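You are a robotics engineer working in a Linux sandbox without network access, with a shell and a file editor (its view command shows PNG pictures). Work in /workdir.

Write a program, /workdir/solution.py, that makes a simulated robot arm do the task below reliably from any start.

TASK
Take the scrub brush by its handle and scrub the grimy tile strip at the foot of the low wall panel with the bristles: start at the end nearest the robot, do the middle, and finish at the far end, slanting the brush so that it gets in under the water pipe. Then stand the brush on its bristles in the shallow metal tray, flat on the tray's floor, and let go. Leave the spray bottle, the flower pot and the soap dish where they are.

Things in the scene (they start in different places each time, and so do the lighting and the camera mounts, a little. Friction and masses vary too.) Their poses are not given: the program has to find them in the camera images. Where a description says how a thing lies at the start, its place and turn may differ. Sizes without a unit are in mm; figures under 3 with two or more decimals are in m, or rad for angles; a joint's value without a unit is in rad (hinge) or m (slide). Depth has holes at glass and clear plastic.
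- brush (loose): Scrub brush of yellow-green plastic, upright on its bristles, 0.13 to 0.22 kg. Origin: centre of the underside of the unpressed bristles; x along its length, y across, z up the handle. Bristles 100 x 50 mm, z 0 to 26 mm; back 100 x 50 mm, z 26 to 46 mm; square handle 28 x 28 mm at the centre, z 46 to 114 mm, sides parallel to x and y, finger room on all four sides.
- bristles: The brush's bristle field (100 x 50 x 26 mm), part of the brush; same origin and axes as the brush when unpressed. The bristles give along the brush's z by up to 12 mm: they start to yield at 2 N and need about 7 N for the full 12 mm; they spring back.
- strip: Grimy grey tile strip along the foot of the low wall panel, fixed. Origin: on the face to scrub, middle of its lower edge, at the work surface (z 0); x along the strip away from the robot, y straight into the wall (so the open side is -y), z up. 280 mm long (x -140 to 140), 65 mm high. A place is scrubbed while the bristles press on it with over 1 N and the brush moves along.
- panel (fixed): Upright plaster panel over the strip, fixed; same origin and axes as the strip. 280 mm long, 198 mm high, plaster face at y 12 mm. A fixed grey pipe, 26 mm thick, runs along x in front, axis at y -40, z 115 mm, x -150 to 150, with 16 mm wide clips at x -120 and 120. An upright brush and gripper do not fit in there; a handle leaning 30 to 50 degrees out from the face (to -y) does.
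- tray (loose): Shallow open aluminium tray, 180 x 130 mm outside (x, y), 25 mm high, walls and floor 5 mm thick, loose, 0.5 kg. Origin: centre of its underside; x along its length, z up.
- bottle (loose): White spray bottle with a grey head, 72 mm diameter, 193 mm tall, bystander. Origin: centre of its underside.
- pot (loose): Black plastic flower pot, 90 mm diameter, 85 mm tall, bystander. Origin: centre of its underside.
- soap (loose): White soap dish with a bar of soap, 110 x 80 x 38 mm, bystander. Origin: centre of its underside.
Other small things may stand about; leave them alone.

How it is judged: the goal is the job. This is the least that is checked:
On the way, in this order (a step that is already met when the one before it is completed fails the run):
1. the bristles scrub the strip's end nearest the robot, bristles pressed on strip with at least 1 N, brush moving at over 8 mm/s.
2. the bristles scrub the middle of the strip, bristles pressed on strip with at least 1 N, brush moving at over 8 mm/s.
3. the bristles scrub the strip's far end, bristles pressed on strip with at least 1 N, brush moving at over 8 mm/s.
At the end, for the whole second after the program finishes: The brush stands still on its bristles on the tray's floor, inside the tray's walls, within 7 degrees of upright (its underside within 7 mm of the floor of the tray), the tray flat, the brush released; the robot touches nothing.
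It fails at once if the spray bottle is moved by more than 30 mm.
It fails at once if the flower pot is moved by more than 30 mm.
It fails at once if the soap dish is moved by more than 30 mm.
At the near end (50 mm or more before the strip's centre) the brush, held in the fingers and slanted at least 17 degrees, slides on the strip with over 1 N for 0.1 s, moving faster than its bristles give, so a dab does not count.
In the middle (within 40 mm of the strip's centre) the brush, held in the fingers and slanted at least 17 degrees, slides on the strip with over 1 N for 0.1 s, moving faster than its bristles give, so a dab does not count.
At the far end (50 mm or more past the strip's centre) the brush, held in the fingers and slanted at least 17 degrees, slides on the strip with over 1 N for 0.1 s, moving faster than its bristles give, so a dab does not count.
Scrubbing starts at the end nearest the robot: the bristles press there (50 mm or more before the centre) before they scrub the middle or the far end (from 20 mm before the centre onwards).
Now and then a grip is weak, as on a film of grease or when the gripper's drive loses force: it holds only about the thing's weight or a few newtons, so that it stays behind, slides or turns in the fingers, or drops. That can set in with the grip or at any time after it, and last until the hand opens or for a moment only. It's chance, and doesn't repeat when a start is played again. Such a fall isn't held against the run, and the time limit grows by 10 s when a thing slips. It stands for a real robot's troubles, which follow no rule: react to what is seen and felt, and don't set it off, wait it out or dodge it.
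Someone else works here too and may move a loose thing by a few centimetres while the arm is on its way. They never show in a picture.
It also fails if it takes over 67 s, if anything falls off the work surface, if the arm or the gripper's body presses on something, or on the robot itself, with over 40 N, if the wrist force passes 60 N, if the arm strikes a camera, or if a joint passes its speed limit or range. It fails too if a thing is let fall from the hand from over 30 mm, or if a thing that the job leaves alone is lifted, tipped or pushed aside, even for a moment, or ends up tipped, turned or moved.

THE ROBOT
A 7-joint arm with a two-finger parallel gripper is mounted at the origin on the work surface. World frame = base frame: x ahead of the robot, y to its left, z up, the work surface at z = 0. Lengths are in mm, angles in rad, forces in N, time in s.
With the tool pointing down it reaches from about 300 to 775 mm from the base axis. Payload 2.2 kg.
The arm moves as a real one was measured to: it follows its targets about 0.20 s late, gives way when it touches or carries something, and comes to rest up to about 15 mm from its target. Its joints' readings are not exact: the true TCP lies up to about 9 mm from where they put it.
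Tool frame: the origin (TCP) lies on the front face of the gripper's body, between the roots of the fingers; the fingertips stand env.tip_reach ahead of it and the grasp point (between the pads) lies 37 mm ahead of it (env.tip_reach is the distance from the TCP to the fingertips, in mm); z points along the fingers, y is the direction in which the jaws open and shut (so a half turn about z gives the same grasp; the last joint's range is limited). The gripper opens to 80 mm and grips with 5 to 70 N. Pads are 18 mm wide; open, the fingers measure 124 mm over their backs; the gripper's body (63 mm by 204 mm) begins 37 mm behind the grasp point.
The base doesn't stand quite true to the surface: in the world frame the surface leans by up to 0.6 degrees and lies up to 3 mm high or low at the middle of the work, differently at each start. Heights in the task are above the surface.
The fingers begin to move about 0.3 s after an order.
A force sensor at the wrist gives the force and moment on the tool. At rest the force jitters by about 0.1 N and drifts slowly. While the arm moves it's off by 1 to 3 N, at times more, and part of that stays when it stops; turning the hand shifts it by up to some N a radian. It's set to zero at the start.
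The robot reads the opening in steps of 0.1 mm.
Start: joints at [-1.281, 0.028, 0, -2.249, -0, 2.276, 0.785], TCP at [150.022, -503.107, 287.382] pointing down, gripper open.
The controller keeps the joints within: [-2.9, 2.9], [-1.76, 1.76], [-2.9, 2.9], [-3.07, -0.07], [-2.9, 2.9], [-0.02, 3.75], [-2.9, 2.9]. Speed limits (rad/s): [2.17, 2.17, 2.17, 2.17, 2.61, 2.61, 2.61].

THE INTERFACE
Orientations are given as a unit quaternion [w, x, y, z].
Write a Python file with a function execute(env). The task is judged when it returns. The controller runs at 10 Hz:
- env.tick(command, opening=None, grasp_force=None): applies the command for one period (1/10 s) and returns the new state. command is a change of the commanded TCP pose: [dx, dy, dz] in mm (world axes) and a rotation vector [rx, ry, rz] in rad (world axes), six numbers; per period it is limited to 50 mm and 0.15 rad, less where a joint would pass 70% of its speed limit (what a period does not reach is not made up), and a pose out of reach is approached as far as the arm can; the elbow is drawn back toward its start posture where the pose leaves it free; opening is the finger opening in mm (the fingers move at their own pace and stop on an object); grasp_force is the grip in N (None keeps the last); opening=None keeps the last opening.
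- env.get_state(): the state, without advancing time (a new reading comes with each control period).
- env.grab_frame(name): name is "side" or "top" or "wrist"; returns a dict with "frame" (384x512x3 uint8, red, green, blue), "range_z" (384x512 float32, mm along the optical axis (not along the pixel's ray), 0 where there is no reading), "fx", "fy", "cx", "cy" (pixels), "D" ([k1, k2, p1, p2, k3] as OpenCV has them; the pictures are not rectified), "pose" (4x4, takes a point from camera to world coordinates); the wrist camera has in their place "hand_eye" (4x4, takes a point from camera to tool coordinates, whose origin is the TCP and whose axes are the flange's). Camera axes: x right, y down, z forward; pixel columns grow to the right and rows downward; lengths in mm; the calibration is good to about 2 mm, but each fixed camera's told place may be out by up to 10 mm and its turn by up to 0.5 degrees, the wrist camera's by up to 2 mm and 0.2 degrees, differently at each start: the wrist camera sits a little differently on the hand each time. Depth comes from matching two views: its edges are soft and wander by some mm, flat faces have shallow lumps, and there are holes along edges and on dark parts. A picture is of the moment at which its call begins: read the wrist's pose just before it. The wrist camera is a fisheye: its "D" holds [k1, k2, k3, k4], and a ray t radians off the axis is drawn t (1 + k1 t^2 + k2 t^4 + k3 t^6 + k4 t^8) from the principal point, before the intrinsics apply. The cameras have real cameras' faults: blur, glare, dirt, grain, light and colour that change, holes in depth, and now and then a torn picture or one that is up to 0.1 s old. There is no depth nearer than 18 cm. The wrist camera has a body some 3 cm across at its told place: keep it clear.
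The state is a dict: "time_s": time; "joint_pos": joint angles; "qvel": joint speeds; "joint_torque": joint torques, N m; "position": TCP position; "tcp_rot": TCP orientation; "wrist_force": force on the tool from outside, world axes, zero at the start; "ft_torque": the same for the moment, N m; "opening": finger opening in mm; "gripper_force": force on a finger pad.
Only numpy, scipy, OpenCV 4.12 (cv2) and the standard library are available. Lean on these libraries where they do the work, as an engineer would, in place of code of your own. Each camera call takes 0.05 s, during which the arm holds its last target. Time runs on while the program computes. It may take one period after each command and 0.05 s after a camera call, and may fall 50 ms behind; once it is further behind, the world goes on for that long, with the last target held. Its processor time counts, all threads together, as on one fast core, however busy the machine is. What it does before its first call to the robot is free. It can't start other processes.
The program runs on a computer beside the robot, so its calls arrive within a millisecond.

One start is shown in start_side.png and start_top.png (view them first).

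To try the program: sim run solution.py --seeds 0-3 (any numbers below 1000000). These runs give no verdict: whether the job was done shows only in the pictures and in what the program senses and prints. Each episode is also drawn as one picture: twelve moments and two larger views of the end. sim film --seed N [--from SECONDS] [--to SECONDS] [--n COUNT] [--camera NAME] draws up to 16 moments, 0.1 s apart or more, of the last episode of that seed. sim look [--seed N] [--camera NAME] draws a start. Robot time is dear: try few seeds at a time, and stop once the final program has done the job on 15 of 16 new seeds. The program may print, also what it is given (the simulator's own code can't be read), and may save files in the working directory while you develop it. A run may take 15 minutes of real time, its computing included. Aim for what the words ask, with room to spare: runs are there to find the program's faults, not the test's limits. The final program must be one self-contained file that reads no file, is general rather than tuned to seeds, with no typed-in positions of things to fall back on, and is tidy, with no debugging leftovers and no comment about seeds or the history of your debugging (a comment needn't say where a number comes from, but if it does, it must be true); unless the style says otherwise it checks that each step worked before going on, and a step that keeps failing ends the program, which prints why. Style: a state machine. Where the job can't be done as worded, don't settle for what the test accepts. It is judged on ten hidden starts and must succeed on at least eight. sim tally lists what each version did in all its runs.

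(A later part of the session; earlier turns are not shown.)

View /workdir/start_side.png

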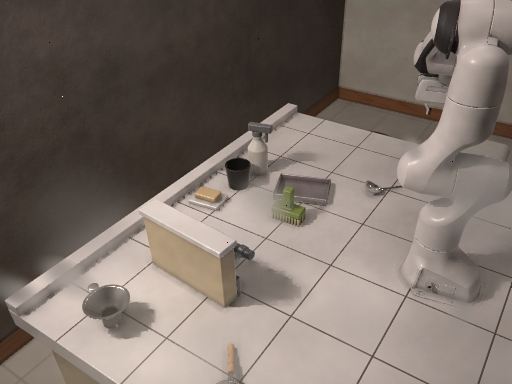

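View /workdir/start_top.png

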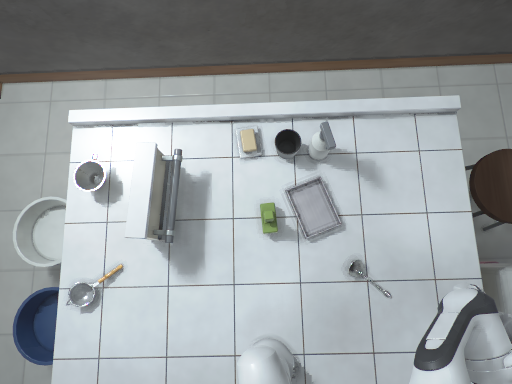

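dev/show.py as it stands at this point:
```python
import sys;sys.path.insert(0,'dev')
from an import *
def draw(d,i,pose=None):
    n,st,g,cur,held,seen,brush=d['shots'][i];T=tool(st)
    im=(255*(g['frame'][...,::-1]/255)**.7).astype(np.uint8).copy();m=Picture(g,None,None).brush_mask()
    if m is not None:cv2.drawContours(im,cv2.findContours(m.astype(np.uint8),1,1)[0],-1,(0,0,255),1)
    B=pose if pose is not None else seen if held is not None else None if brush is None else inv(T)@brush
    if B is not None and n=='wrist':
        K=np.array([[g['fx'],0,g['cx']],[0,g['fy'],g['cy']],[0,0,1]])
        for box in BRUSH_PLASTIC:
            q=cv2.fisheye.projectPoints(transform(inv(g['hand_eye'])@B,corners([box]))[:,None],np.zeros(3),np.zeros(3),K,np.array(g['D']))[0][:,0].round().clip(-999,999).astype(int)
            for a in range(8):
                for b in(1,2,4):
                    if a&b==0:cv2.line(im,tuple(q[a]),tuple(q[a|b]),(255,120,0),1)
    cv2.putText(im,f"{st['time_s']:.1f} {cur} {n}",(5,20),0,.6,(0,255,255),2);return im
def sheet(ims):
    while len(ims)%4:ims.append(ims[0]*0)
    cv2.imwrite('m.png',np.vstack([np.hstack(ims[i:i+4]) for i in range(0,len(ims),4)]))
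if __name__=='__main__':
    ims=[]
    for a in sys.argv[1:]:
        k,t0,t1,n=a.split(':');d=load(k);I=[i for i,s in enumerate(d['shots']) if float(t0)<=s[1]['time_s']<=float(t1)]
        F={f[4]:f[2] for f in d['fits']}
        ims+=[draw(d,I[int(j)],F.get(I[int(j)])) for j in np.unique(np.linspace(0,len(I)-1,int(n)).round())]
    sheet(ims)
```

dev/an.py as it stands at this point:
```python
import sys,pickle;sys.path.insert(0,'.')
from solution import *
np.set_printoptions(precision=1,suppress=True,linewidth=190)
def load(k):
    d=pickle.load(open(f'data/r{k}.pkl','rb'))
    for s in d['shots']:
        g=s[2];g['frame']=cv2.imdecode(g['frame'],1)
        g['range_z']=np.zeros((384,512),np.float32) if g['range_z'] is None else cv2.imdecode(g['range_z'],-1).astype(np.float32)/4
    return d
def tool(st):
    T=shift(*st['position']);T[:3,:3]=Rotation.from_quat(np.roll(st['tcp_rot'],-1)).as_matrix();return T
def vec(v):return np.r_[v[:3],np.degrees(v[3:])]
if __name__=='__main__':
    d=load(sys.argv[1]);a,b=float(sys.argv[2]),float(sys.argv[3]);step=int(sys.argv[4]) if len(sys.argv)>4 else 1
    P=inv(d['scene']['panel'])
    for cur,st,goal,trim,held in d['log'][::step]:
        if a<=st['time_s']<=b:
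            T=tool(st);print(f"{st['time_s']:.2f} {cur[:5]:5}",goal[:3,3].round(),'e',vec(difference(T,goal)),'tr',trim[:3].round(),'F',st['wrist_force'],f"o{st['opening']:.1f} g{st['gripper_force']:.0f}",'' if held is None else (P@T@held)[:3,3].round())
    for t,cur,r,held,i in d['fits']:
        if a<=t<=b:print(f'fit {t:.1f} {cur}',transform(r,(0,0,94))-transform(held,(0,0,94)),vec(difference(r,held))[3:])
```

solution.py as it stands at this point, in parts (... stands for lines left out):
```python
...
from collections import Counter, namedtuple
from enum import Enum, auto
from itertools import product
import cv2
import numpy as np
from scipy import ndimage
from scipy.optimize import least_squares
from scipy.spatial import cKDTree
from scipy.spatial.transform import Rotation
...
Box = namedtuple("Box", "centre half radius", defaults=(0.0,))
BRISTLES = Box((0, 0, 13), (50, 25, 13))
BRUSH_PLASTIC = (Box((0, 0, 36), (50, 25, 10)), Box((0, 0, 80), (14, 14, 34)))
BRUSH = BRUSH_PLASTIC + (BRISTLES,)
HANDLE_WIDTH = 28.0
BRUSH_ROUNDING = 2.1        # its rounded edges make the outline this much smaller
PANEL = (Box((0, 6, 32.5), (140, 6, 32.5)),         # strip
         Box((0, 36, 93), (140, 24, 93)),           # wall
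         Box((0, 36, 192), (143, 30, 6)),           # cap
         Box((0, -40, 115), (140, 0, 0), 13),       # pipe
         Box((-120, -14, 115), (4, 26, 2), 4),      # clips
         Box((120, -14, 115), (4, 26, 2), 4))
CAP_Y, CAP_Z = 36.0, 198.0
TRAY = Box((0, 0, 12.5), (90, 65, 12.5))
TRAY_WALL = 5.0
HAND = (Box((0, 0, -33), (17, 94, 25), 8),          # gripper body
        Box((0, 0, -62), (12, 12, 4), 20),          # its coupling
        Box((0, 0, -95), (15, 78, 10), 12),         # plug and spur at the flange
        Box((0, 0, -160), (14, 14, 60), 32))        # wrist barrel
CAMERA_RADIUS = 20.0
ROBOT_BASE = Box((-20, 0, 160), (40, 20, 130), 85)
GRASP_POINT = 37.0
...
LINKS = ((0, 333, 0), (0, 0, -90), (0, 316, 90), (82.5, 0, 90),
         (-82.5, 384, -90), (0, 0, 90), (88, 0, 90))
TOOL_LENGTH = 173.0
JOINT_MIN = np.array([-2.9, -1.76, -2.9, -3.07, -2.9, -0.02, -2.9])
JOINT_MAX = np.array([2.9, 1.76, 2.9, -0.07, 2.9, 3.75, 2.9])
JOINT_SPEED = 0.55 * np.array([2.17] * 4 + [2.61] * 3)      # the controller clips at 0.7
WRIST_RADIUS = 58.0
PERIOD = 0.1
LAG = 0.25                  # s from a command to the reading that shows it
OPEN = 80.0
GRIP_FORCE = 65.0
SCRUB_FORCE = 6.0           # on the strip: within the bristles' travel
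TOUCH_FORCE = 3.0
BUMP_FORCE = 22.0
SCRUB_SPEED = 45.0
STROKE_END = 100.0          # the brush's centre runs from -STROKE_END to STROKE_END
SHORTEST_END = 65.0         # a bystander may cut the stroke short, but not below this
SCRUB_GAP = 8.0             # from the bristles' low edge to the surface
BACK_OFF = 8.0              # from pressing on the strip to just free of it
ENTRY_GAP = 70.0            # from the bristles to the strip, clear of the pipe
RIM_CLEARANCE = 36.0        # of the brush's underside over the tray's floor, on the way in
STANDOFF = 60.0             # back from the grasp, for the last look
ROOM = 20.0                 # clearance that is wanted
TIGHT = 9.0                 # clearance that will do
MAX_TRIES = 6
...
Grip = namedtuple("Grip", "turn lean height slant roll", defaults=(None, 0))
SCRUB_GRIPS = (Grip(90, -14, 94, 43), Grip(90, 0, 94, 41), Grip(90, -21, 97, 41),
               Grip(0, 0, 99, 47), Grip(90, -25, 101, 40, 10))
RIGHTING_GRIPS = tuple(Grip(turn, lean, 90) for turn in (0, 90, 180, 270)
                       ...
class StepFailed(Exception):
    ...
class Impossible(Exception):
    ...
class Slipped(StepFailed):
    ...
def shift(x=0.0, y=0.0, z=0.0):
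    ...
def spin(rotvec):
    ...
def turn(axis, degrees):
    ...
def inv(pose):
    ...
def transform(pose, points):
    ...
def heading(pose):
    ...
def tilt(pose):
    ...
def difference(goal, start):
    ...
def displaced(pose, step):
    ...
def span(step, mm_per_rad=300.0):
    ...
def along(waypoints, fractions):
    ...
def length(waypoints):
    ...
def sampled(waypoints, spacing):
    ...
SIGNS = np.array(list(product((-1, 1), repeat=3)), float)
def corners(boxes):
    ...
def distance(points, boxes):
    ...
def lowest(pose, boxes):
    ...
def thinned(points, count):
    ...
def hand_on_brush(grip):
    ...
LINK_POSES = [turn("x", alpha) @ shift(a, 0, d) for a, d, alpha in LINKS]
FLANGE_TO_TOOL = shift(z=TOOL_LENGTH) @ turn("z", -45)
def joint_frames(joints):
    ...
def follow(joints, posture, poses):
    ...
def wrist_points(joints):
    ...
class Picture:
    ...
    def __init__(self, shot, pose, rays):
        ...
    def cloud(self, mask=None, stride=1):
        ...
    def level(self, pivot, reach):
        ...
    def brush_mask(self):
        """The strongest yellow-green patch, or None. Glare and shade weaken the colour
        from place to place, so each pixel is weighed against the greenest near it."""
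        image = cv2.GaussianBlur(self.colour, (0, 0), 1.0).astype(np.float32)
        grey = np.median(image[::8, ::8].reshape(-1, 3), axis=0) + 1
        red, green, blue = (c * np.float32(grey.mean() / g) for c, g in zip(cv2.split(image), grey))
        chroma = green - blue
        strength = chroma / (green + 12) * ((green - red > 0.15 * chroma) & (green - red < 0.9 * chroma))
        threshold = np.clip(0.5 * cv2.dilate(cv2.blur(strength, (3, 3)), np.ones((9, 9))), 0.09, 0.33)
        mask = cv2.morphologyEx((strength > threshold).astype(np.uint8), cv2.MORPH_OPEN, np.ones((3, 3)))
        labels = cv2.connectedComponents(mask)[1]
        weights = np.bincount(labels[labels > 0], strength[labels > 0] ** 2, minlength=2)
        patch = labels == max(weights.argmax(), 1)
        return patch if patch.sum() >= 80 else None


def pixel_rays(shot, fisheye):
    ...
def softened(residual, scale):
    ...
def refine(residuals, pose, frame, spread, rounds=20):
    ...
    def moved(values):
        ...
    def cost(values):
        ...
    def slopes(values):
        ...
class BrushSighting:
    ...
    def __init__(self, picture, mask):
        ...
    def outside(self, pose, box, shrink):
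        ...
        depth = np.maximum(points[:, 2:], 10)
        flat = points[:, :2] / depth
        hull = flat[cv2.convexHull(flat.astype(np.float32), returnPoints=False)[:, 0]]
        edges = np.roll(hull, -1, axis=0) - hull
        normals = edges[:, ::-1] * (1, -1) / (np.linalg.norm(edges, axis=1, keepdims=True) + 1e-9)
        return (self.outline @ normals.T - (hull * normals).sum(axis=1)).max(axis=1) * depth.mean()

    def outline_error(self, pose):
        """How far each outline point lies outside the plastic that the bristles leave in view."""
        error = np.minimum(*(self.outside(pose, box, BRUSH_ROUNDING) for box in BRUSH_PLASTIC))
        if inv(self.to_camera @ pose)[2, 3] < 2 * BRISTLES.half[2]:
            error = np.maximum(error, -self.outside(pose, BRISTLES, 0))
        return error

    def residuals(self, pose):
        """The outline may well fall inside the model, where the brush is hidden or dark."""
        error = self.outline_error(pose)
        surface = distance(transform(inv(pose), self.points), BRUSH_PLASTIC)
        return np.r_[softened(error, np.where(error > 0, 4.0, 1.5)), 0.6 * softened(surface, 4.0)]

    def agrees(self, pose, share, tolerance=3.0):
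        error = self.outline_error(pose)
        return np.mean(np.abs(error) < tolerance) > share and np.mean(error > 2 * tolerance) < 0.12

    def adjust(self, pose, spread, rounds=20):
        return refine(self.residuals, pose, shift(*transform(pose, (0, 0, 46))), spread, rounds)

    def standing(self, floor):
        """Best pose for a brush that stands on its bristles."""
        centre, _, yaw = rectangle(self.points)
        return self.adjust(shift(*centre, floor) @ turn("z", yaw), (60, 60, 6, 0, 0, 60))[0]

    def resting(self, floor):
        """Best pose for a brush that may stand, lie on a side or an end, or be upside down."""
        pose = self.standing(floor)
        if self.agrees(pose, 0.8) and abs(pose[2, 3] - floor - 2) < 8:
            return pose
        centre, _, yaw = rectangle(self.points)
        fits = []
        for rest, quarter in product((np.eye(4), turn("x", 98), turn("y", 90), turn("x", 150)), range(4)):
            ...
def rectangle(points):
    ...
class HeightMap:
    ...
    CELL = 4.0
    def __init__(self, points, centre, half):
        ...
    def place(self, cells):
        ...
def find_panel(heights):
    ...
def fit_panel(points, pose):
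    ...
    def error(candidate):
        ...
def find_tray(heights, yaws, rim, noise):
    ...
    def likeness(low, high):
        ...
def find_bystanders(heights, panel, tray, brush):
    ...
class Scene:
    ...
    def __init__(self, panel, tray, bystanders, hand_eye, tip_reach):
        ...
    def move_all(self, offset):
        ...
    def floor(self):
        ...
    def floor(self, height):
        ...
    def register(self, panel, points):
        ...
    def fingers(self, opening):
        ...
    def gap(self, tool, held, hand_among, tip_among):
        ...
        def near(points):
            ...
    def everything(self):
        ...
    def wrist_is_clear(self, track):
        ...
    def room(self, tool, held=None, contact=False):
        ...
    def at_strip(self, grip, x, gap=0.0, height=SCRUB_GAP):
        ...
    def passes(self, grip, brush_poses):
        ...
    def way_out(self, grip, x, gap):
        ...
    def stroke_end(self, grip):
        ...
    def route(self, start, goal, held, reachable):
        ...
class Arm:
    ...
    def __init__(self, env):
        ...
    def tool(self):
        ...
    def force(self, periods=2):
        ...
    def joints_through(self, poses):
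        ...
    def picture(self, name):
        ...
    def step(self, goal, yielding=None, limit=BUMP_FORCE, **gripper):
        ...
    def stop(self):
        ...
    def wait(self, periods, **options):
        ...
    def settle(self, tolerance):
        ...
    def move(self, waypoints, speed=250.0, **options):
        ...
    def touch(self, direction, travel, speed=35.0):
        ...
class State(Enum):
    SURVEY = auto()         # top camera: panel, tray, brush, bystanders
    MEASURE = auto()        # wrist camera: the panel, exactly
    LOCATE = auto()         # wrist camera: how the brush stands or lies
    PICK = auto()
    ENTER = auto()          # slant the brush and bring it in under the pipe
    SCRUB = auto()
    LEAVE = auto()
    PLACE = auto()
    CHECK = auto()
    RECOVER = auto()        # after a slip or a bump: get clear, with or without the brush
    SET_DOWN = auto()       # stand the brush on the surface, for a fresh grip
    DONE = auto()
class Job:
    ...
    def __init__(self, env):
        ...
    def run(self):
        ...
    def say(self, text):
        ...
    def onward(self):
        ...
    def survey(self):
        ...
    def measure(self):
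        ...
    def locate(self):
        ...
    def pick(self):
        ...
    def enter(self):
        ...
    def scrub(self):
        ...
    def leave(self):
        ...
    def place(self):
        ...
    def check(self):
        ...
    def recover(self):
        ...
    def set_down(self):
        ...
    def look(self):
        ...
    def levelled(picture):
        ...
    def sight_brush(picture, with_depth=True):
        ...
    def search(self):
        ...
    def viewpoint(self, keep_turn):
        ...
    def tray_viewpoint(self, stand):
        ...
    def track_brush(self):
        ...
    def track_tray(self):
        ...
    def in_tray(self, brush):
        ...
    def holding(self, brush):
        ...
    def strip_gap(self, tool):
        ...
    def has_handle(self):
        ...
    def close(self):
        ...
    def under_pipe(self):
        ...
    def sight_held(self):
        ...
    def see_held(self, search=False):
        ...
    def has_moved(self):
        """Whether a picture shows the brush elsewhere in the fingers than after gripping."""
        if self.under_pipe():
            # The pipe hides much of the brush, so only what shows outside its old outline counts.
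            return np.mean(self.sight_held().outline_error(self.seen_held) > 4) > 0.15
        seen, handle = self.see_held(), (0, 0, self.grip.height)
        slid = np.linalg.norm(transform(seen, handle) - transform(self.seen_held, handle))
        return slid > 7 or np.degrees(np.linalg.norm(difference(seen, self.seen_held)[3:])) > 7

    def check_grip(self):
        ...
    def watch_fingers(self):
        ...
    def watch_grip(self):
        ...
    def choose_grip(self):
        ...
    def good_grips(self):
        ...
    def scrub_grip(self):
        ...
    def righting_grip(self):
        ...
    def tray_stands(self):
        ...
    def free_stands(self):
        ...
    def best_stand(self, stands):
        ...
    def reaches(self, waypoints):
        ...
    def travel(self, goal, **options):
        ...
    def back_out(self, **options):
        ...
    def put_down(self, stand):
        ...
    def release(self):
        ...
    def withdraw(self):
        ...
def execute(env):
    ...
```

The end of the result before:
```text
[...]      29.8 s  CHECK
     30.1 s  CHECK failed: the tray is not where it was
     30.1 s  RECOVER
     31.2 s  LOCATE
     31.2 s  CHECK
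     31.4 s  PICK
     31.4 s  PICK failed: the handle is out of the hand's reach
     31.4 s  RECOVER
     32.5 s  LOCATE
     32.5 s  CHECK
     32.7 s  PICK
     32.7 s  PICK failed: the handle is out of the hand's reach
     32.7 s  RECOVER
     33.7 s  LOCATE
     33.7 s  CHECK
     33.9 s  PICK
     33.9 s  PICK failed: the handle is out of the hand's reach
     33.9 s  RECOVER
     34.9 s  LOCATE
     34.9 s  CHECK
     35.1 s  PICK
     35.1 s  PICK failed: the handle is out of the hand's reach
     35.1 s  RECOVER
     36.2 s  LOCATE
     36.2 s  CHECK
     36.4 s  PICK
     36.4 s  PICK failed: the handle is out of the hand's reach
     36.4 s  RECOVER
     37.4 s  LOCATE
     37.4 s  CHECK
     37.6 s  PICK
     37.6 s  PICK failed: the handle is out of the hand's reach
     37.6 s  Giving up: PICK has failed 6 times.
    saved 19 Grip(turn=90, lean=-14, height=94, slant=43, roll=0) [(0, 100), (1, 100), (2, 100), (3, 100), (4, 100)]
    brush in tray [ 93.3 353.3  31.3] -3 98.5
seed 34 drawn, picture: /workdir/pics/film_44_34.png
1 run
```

```bash
cd /workdir; export OMP_NUM_THREADS=1 OPENBLAS_NUM_THREADS=1; python3 dev/show.py 17:26:38.5:8 17:46:49:3 18:21:28:8 19:29:31:1;  python3 dev/an.py 17 26 39 6 | cut -c1-160; python3 dev/an.py 17 44 49.2 6 | cut -c1-160; python3 dev/an.py 18 21 28 4 | cut -c1-160
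```

View /workdir/m.png

```text
26.44 pick  [460.  53.  40.] e [-0.2  0.6 -0.2  0.1 -0.2 -0.2] tr [-3.  1. -2.] F [ 0.3  0.  -0.6] o27.6 g65 
27.14 pick  [460.  53.  60.] e [  1.2   0.9 -16.9   0.4  -0.6  -0.5] tr [-2.  0. -2.] F [-0.3 -0.1 -2.3] o27.6 g65 [-14. -86.  33.]
28.07 set_d [456.  52.  78.] e [ 3.4  0.7 -8.7 -0.2 -0.5 -0.4] tr [-5. -1.  7.] F [ 0.5 -0.2 -2.3] o27.6 g65 [-16. -87.  58.]
28.72 set_d [425.  48. 120.] e [ 11.    1.7 -13.3   0.5   0.    0. ] tr [-5. -1.  8.] F [-0.1 -0.5 -3.8] o27.6 g65 [-41. -89.  97.]
29.37 set_d [400.  46. 154.] e [ 1.4 -0.9  0.6  0.6 -2.7  2.1] tr [-6. -1.  7.] F [-0.2  0.2 -1.2] o27.6 g65 [-66. -93. 142.]
30.07 set_d [401.  50. 154.] e [-2.1 -0.3  0.1  1.3 -2.5  2.7] tr [-6. -1.  7.] F [-0.3  0.4 -2. ] o27.6 g65 [-44. -93. 132.]
30.72 set_d [401.  54. 154.] e [-4.7 -0.4  0.4  1.6 -3.9  4.1] tr [-5. -1.  7.] F [-0.5  0.2 -1.4] o27.6 g65 [ -26. -102.  111.]
31.37 set_d [401.  59. 154.] e [-5.7 -1.6  0.2  0.8 -5.2  4.5] tr [-3. -1.  7.] F [-1.  -0.2 -1.6] o27.6 g65 [ -20. -122.   83.]
32.02 set_d [402.  63. 154.] e [-5.3 -1.8  3.6  0.3 -5.9  4.3] tr [-1. -1.  7.] F [-0.1 -0.  -2. ] o27.6 g65 [ -31. -141.   64.]
32.67 set_d [402.  67. 154.] e [-4.2 -1.6  3.4  0.4 -5.2  4.1] tr [ 1. -1.  5.] F [-0.6  0.  -1.3] o27.6 g65 [ -53. -151.   52.]
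33.37 set_d [417.  71. 142.] e [-9.6 -2.7  9.9 -0.1 -2.4  2.3] tr [ 3. -0.  4.] F [-0.5 -0.4 -2.1] o27.6 g65 [ -64. -154.   43.]
34.02 set_d [457.  77. 108.] e [-8.7 -3.1  6.4  0.5 -0.2  1.3] tr [4. 2. 2.] F [-0.2  0.4 -1. ] o27.6 g65 [ -27. -149.    6.]
34.72 set_d [462.  77. 104.] e [-0.6  2.1  3.8 -0.1  0.1  0.3] tr [ 7.  2. -1.] F [-1.1  0.2  1.5] o27.6 g65 [ -14. -144.   -1.]
35.32 set_d [462.  79. 100.] e [ 1.   0.1 -1.8  0.2  0.  -0.2] tr [ 7.  0. -1.] F [-2.2  0.3  5.1] o27.6 g65 
35.92 set_d [462.  77. 102.] e [ 3.2  2.2 -0.9  0.5 -0.2 -0.5] tr [ 3. -0. -0.] F [-0.7  0.8 -0.1] o73.3 g0 
36.52 set_d [475.  37. 137.] e [  1.    7.  -11.5  -0.2  -0.6  -0.6] tr [0. 1. 2.] F [ 0.1 -0.7  0.2] o80.0 g0 
37.12 pick  [468.  59. 155.] e [ 11.5  -9.1 -12.4   6.2   2.7   0.2] tr [-1.  1.  4.] F [ 1.  -0.4 -0.1] o80.0 g0 
37.72 pick  [461.  81. 171.] e [0.4 3.6 0.8 2.1 1.3 0.5] tr [-6. -6.  5.] F [-0.5  0.6  0.4] o80.0 g0 
38.47 recov [459.  78. 170.] e [ 0.   2.3  0.2 -0.2 -0.1  0.1] tr [-5. -2.  5.] F [ 0.2  0.7 -0.3] o80.0 g0 
fit 26.5 pick [3.8 1.6 5.7] [ 0.1 -5.4 -0.7]
fit 26.9 pick [4.1 1.6 6.4] [ 0.3 -4.8 -0.6]
fit 27.7 set_down [3.2 1.6 7.1] [ 0.  -4.2 -0.8]
fit 28.3 set_down [4.5 1.8 6.2] [ 0.1 -5.5 -0.6]
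fit 28.8 set_down [4.8 1.9 6.2] [ 0.1 -5.8 -0.7]
fit 29.4 set_down [4.5 1.9 6.3] [ 0.2 -4.8 -0.2]
fit 29.9 set_down [3.5 1.7 7.4] [-0.1 -4.5 -0.8]
fit 30.5 set_down [3.2 1.6 8.5] [ 0.1 -3.2 -0.6]
fit 31.0 set_down [1.5 1.7 9.1] [ 0.3 -0.7 -0.9]
fit 31.6 set_down [2.5 1.7 7.2] [ 0.1 -2.3 -0.9]
fit 32.1 set_down [3.3 1.9 6.6] [ 0.2 -3.4 -1.1]
fit 32.7 set_down [5.  2.1 4.5] [ 0.4 -4.3 -0.7]
fit 33.2 set_down [7.3 2.4 2.4] [ 0.6 -5.6 -0. ]
fit 33.8 set_down [4.  2.  5.8] [ 0.1 -4.5 -1.1]
fit 34.3 set_down [4.2 2.  5.3] [ 0.2 -5.  -0.7]
fit 34.6 set_down [4.  2.  5.5] [ 0.1 -4.1 -0.7]
44.07 pick  [456. 111. 129.] e [ 1.6  1.3  1.3  0.1 -0.2  0.2] tr [ 3.  2. -2.] F [0.  0.6 0.6] o27.7 g56 [ -10. -131.   -2.]
44.72 pick  [456. 111. 159.] e [  4.1   1.4 -18.5   0.4  -0.7   0.1] tr [1. 1. 1.] F [-0.5 -0.3 -1.4] o27.7 g56 [  -6. -130.    8.]
45.37 enter [450. 109. 160.] e [ 4.8  3.9 -2.4  0.5  0.8 -2.9] tr [-3. -2.  8.] F [ 0.1  0.1 -2. ] o27.7 g56 [ -11. -129.   26.]
46.07 enter [428. 102. 160.] e [ 3.9  0.9 -0.4 -0.7  2.3 -2.5] tr [-3. -3.  9.] F [ 0.4  0.5 -0.7] o27.7 g56 [ -27. -137.   28.]
46.72 enter [393.  92. 160.] e [ 8.  -2.5 -0.4 -0.7  2.9 -4.8] tr [-2. -2.  9.] F [ 0.2  0.3 -1. ] o27.7 g56 [ -44. -140.   31.]
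47.37 enter [351.  79. 160.] e [ 9.5  1.3  0.1 -0.8  3.2 -6.1] tr [-2. -1.  9.] F [ 0.  -0.2 -1.5] o27.7 g56 [ -74. -129.   37.]
48.02 enter [351.  76. 150.] e [-5.1 -3.   9.3 -1.3  1.7 -6.9] tr [-2. -0.  8.] F [ 0.6  0.6 -1.9] o27.7 g56 [ -86. -117.   45.]
48.67 enter [359.  75. 139.] e [-8.1 -2.1  9.6 -1.3  1.5 -6.3] tr [0. 1. 6.] F [ 0.   0.  -2.5] o27.7 g56 [ -92. -100.   41.]
fit 44.3 pick [ 2.   2.3 -0.8] [ 0.3 -0.  -0.4]
fit 44.8 enter [ 1.9  2.3 -0.7] [ 0.1 -0.1 -0.4]
fit 45.4 enter [3.4 2.3 0.4] [ 0.3 -2.  -0.5]
fit 45.9 enter [ 2.5  2.3 -1.3] [ 0.2 -0.5 -0.4]
fit 46.5 enter [ 2.8  2.2 -0.5] [ 0.3 -1.1 -0.5]
fit 47.0 enter [ 2.5  2.3 -0.3] [ 0.5 -1.  -0.6]
fit 47.6 enter [ 4.8  2.5 -2.4] [ 0.4  0.2 -0.2]
fit 48.1 enter [ 3.   2.6 -0.9] [ 0.1 -6.9 -0.2]
fit 48.7 enter [-2.5  1.8  2.8] [ -0.1 -11.6  -0.2]
fit 48.7 enter [-1.4  2.2  1.8] [ -0.1 -12.1   0. ]
fit 49.0 recover [-2.9  1.7  2.9] [ -0.4 -12.    0. ]
21.32 pick  [475. 116.  42.] e [ 1.8  0.   0.  -0.  -0.2  0. ] tr [ 4.  4. -4.] F [-0.2 -0.2 -0.5] o54.4 g0 
21.72 pick  [475. 116.  42.] e [ 1.4  1.2 -0.7 -0.  -0.2  0.1] tr [ 2.  4. -4.] F [ 0.4 -0.8 -0.1] o27.8 g64 
22.22 pick  [475. 116.  54.] e [  1.4   1.7 -12.8  -0.   -0.2   0.1] tr [ 1.  3. -3.] F [-0.3 -0.4 -2.7] o27.8 g64 [ -98. -126.   35.]
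22.93 set_d [475. 116.  74.] e [ 4.7  1.6 -8.6 -0.8 -1.  -0.6] tr [-2.  1.  3.] F [ 0.4 -0.5 -2.3] o27.8 g64 [ -93. -126.   57.]
23.43 recov [478. 117.  72.] e [ 0.4 -0.2  7.6  0.2 -0.  -0.2] tr [-4.  0.  7.] F [-0.2 -0.2 -1.3] o27.8 g64 [ -94. -126.   73.]
24.16 set_d [478. 117.  77.] e [-3.2  0.1  0.5  0.3  0.5 -0.2] tr [-3.  1.  2.] F [-0.4 -0.7 -1.5] o27.8 g64 [ -97. -125.   67.]
24.61 set_d [478. 117. 110.] e [  3.3  -0.3 -20.    0.1  -0.4  -0.6] tr [-2.  1.  1.] F [ 0.3 -0.3 -3. ] o27.8 g64 [ -90. -125.   80.]
25.06 set_d [478. 117. 173.] e [  9.4   3.8 -19.3   0.6  -0.7  -0.5] tr [-4.  0.  3.] F [ 0.8 -0.  -0.7] o27.8 g64 [ -84. -121.  145.]
25.46 set_d [476. 130. 174.] e [ 0.8 -3.5 -5.8  4.8 -0.7  1.5] tr [-5. -0.  3.] F [ 0.3 -0.9 -2.3] o27.8 g64 [ -92. -121.  138.]
25.91 set_d [475. 142. 174.] e [-0.8 -2.1 -4.4  4.7 -0.1  1.8] tr [-5. -1.  4.] F [ 0.8  0.  -1.3] o27.8 g64 [ -94. -120.  111.]
26.41 set_d [473. 155. 174.] e [-5.8 -5.4 -4.3  4.9 -1.2  1.6] tr [-4. -2.  5.] F [ 0.7 -1.2 -2.7] o27.8 g64 [ -99. -132.   87.]
26.86 set_d [470. 170. 174.] e [-12.3  -4.2   6.2   5.8  -1.5   1.4] tr [-2. -2.  5.] F [ 0.6 -0.8 -1.2] o27.8 g64 [-111. -147.   77.]
27.36 recov [457. 174. 181.] e [ 2.1  6.4 -2.2 -4.   1.2 -1.1] tr [ 1. -2.  4.] F [ 0.2 -0.2 -1.8] o27.8 g64 [-117. -167.   66.]
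fit 21.7 pick [ 4.3  3.  -9.7] [-0.4 -5.8  0.5]
fit 21.9 pick [  5.2   3.5 -13.1] [-0.2 -1.   1.7]
fit 22.4 pick [  5.9   3.6 -13.4] [-0.2 -3.2  1.3]
fit 23.2 set_down [ 0.3  2.2 -1.8] [-0.1 -0.2 -0.7]
fit 23.3 set_down [ 1.   2.5 -2.8] [-0.2 -1.3 -0.5]
fit 23.5 recover [ 0.9  2.2 -0.6] [ 0.1 -2.4 -1.7]
fit 24.4 set_down [-0.9 -0.4  2.5] [ 0.1  0.3 -0.4]
fit 24.9 set_down [-3.  -0.8  5.4] [-0.1  4.  -0.5]
fit 25.5 set_down [-2.7 -0.7  5.6] [-0.1  3.5 -0.5]
fit 26.0 set_down [-3.5 -0.6  6.6] [ 0.4  5.7 -0.6]
fit 26.1 set_down [-2.8 -0.4  5.2] [ 0.4  3.9 -0.5]
fit 26.6 set_down [-1.2 -0.7  2.7] [ 0.3  1.3 -0.4]
fit 27.2 set_down [  6.1   1.3 -10.1] [0.2 1.2 1.2]
fit 27.2 set_down [  8.1   1.1 -12.4] [0.2 0.2 1.1]
fit 27.5 recover [13.6  1.  -1.2] [ 0.1 50.9  2.7]
```

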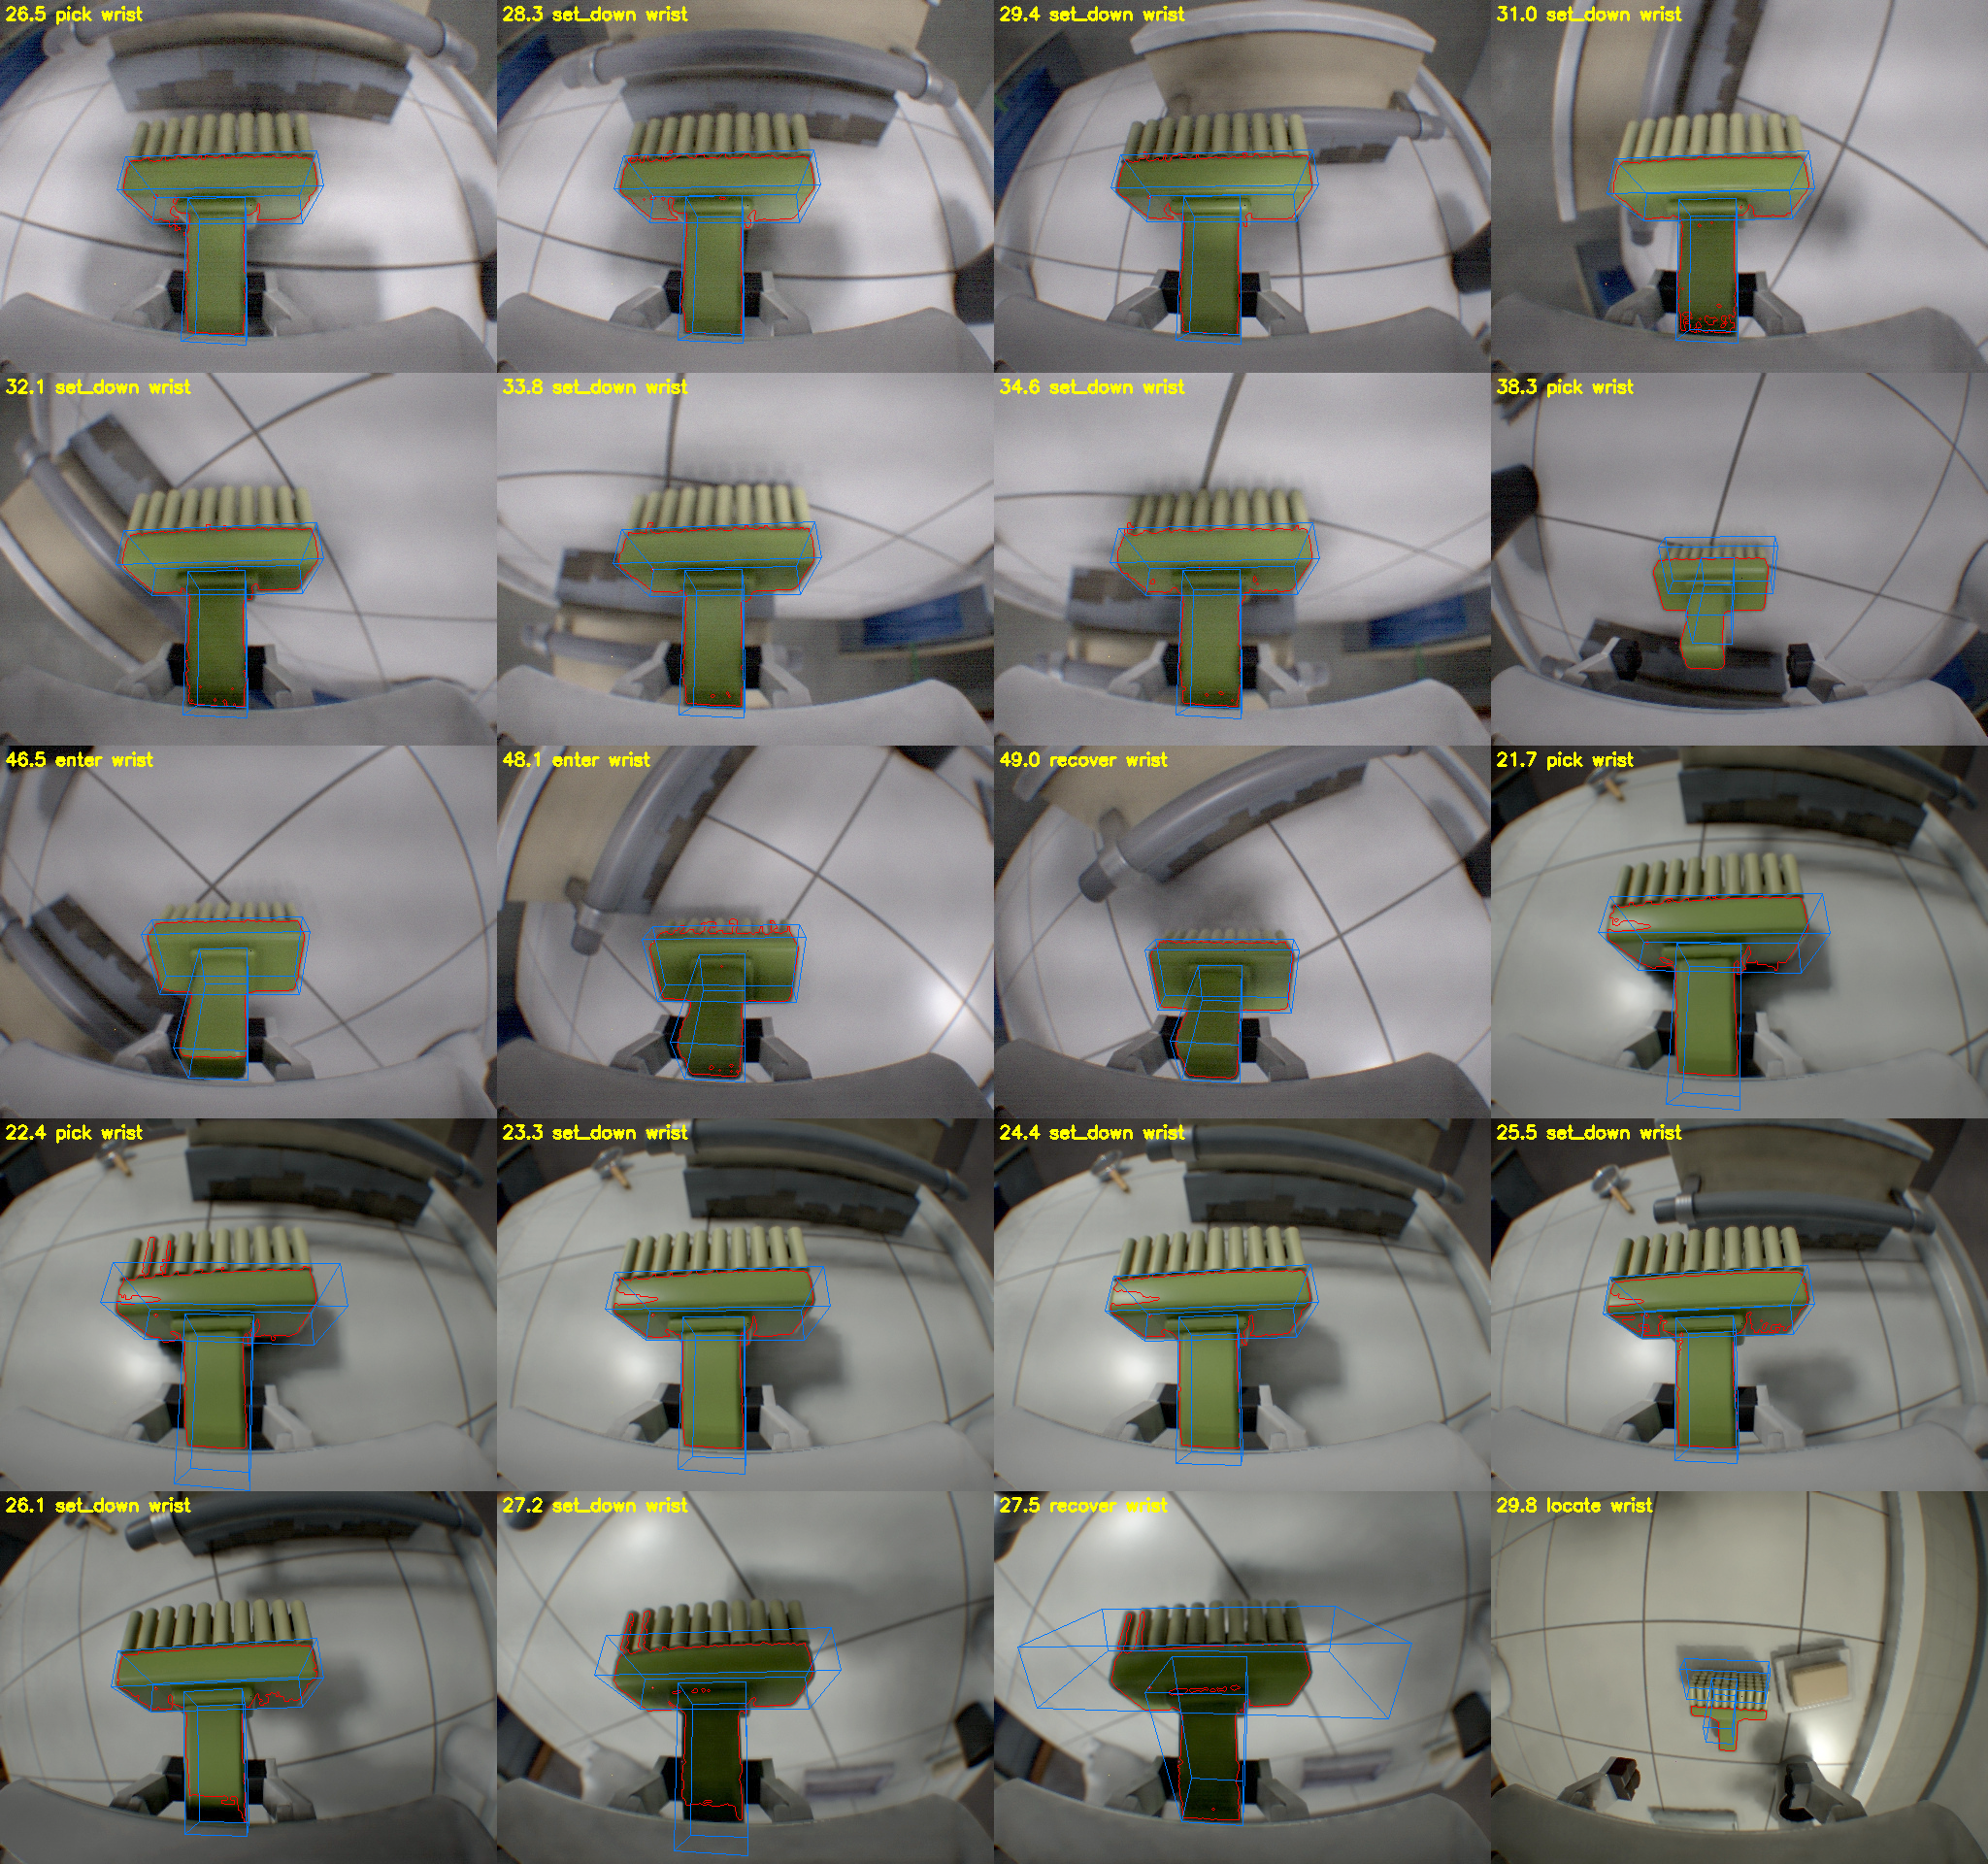

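```bash
cd /workdir; python3 - <<'E'
exec(open('dev/ed.py').read())
rep('''        strength = chroma / (green + 12) * ((green - red > 0.15 * chroma) & (green - red < 0.9 * chroma))
''','''        hue = (green - red) / np.maximum(chroma, 1)         # 0 for yellow, 1 for green
        strength = chroma / (green + 12) * ((hue > 0.15) & (hue < 0.9))
        blurred = cv2.blur(strength, (7, 7))
        strength *= hue > 0.6 * np.median(hue[blurred >= 0.7 * blurred.max()])      # the bristles are yellower
''')
between('    def outline_error(self','    def adjust(self','''    def outline_error(self, pose):
        """How far each outline point lies outside the plastic that the bristles leave in view,
        and whether it is a stray: outside, and not on the bristles, which can look green too."""
        error = np.minimum(*(self.outside(pose, box, BRUSH_ROUNDING) for box in BRUSH_PLASTIC))
        off_bristles = self.outside(pose, BRISTLES, 0)
        if inv(self.to_camera @ pose)[2, 3] < 2 * BRISTLES.half[2]:
            error = np.maximum(error, -off_bristles)
        return error, (error > 0) & (off_bristles > 0)

    def residuals(self, pose):
        """The outline may well fall inside the model, where the brush is hidden or dark."""
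        error, _ = self.outline_error(pose)
        surface = distance(transform(inv(pose), self.points), BRUSH_PLASTIC)
        return np.r_[softened(error, np.where(error > 0, 2.2, 1.5)), 0.6 * softened(surface, 4.0)]

    def match(self, pose):
        """The share of the outline that lies on the model's edge."""
        return np.mean(np.abs(self.outline_error(pose)[0]) < 2.5)

    def strays(self, pose):
        """The share of the outline that lies where nothing of the brush should be."""
        error, stray = self.outline_error(pose)
        return np.mean(stray & (error > 4))

    def agrees(self, pose, share):
        return self.match(pose) > share and self.strays(pose) < 0.12

''')
rep("return np.mean(self.sight_held().outline_error(self.seen_held) > 4) > 0.15","return self.sight_held().strays(self.seen_held) > 0.15")
save()
E
cat > dev/slip.py <<'E'
import sys,time;sys.path.insert(0,'dev')
from show import *
pads=shift(z=GRASP_POINT)
for k in sys.argv[1:]:
    d=load(k);rays=pixel_rays([s[2] for s in d['shots'] if s[0]=='wrist'][0],True);ref=None;rows=[]
    def flush():
        if not rows:return
        a=np.array([r[1:] for r in rows if r[1]>=0]);u=[r[2] for r in rows if r[1]<0]
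        print(k,f'{rows[0][0]:.0f}s first',first,'g',gs,'| max gain %.2f slid %.1f turn %.1f minmatch %.2f'%(a[:,0].max(),a[:,1].max(),a[:,2].max(),a[:,3].min()),'strays %.2f'%max(u,default=0),[(round(r[0],1),*np.round(r[1:4],2).tolist()) for r in rows if r[1]>.15 or (r[1]>=0 and (r[2]>6 or r[3]>6))][:4])
    for n,st,g,cur,held,seen,brush in d['shots']:
        if held is None:
            flush();rows=[];ref=None;continue
        p=Picture(g,g['hand_eye'],rays);m=p.brush_mask()
        if m is None:continue
        s=BrushSighting(p,m);s.points=s.points[:0]
        if ref is None:
            ref=refine(s.residuals,held,pads,(3,3,4,4,5,4))[0];first=np.r_[transform(ref,(0,0,94))-transform(held,(0,0,94)),vec(difference(ref,held))[3:]].round().astype(int);gs=round(st['gripper_force'])
        if (inv(d['scene']['panel'])@tool(st)@held)[1,3]>-70: rows.append((st['time_s'],-1,s.strays(ref),0,0));continue
        B=refine(s.residuals,ref,pads,(4,2,10,1,15,1))[0]
        rows.append((st['time_s'],s.match(B)-s.match(ref),np.linalg.norm(transform(B,(0,0,94))-transform(ref,(0,0,94))),np.linalg.norm(vec(difference(B,ref))[3:]),s.match(B)))
    flush()
E
export OMP_NUM_THREADS=1 OPENBLAS_NUM_THREADS=1; for g in "0 2 3 4" "7 8 10 11" "12 13 14 15" "16 17 18 19"; do python3 dev/slip.py $g > "dev/o_${g%% *}.txt" & done; wait; cat dev/o_0.txt dev/o_7.txt dev/o_12.txt dev/o_16.txt | cut -c1-230
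```

```text
0 10s first [ 3  1 -4 -2  0 -1] g 65 | max gain 0.10 slid 3.0 turn 3.3 minmatch 0.80 strays 2.40 []
2 12s first [ 3  1 -6 -1  0  0] g 65 | max gain 0.02 slid 2.1 turn 1.4 minmatch 0.89 strays 1.45 []
3 10s first [ 2  1 -6 -2  2 -3] g 64 | max gain 0.00 slid 3.1 turn 2.4 minmatch 0.84 strays 2.84 []
3 27s first [ 2  1 -6 -1  2 -1] g 65 | max gain 0.01 slid 3.5 turn 3.2 minmatch 0.88 strays 3.69 []
4 10s first [ 2  0 -4 -1  3  0] g 65 | max gain 0.00 slid 2.0 turn 1.3 minmatch 0.75 strays 1.97 []
4 19s first [ 3  1 -6  0  3 -1] g 65 | max gain 0.03 slid 4.3 turn 3.4 minmatch 0.77 strays 2.42 []
4 33s first [ 1  2 -4  1  3  0] g 65 | max gain 0.12 slid 5.0 turn 4.5 minmatch 0.69 strays 2.93 []
4 58s first [ 2  1 -5  0  1  0] g 65 | max gain 0.00 slid 2.2 turn 0.8 minmatch 0.75 strays 2.41 []
7 9s first [ 0  2  1 -1 -1 -1] g 65 | max gain 0.25 slid 4.5 turn 1.8 minmatch 0.77 strays 0.00 [(11.9, 0.17, 3.58, 0.79), (12.0, 0.17, 3.7, 0.76), (13.1, 0.21, 3.49, 0.29), (23.0, 0.22, 4.14, 0.67)]
8 10s first [ 1  2  0 -2  0  1] g 65 | max gain 0.55 slid 4.3 turn 9.5 minmatch 0.86 strays 0.00 [(12.8, 0.55, 3.76, 9.52), (12.9, 0.55, 3.99, 9.28), (13.1, 0.53, 4.3, 9.22)]
8 20s first [ 0  1  3 -1  0  0] g 65 | max gain 0.00 slid 0.8 turn 0.8 minmatch 0.83 strays 0.59 []
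10 8s first [ 0  2  3 -1  0 -1] g 65 | max gain 0.04 slid 3.0 turn 3.0 minmatch 0.84 strays 2.90 []
11 10s first [-1  3 -1 -1 -2 -1] g 65 | max gain 0.02 slid 1.3 turn 1.3 minmatch 0.83 strays 0.40 []
12 9s first [-1  0  0  0  2  0] g 65 | max gain 0.01 slid 0.8 turn 0.2 minmatch 0.61 strays 0.00 []
12 19s first [-1  1  1  0  0  1] g 65 | max gain 0.05 slid 3.4 turn 3.2 minmatch 0.64 strays 1.65 []
13 8s first [ 0  2  2 -1 -1  0] g 65 | max gain 0.01 slid 2.3 turn 2.2 minmatch 0.80 strays 1.51 []
13 26s first [-2  1  4 -1  1 -1] g 65 | max gain 0.48 slid 4.5 turn 16.1 minmatch 0.82 strays 0.00 [(26.2, 0.42, 2.9, 10.42), (26.3, 0.48, 3.55, 11.5), (26.5, 0.45, 4.46, 16.08)]
14 9s first [ 0  2  3 -1 -1  0] g 65 | max gain 0.38 slid 4.0 turn 10.0 minmatch 0.77 strays 0.58 [(20.4, 0.38, 4.02, 8.99), (20.4, 0.34, 3.94, 10.04)]
14 27s first [ 1  2  2 -2 -2  0] g 65 | max gain 0.03 slid 1.7 turn 1.0 minmatch 0.76 strays 1.23 []
15 9s first [ 0  2  3 -1 -2  0] g 65 | max gain 0.00 slid 1.2 turn 1.0 minmatch 0.88 strays 0.00 []
15 16s first [ 0  2  3  0 -2  0] g 65 | max gain 0.61 slid 55.0 turn 73.2 minmatch 0.18 strays 0.00 [(33.0, 0.61, 26.49, 2.64), (33.1, 0.57, 32.32, 17.7), (33.3, 0.18, 54.96, 73.19)]
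16 10s first [ 0  1  1  0 -3  0] g 65 | max gain 0.12 slid 3.1 turn 12.7 minmatch 0.53 strays 3.25 [(13.2, 0.12, 3.12, 12.75)]
17 8s first [ 0  2  2 -1 -1  0] g 65 | max gain 0.01 slid 1.8 turn 1.7 minmatch 0.75 strays 0.00 []
17 27s first [ 3  2  6  0 -4 -1] g 65 | max gain 0.07 slid 4.0 turn 3.3 minmatch 0.82 strays 2.82 []
17 44s first [ 1  2  1  1  0 -1] g 65 | max gain 0.60 slid 6.4 turn 12.3 minmatch 0.81 strays 0.00 [(48.1, 0.4, 2.14, 6.85), (48.7, 0.55, 5.08, 11.06), (48.7, 0.55, 4.89, 11.45), (49.0, 0.56, 4.91, 12.02)]
17 57s first [-1  1  2 -1  1  0] g 65 | max gain 0.02 slid 2.0 turn 3.1 minmatch 0.71 strays 1.49 []
18 10s first [ 1  1  1 -1 -2  0] g 65 | max gain 0.33 slid 4.1 turn 7.6 minmatch 0.55 strays 0.65 [(12.8, 0.31, 4.1, 7.6), (12.8, 0.33, 3.79, 7.1), (13.1, 0.31, 3.8, 7.32)]
18 22s first [ 0  2  1  0 -3 -2] g 64 | max gain 0.10 slid 6.4 turn 5.3 minmatch 0.69 strays 0.00 [(24.9, 0.1, 6.36, 5.26)]
19 10s first [ 0  1  0 -1 -1  0] g 65 | max gain 0.44 slid 30.1 turn 63.8 minmatch 0.43 strays 1.60 [(25.9, 0.27, 1.61, 2.69), (26.0, 0.28, 2.53, 11.15), (26.2, 0.44, 30.08, 63.79)]
```

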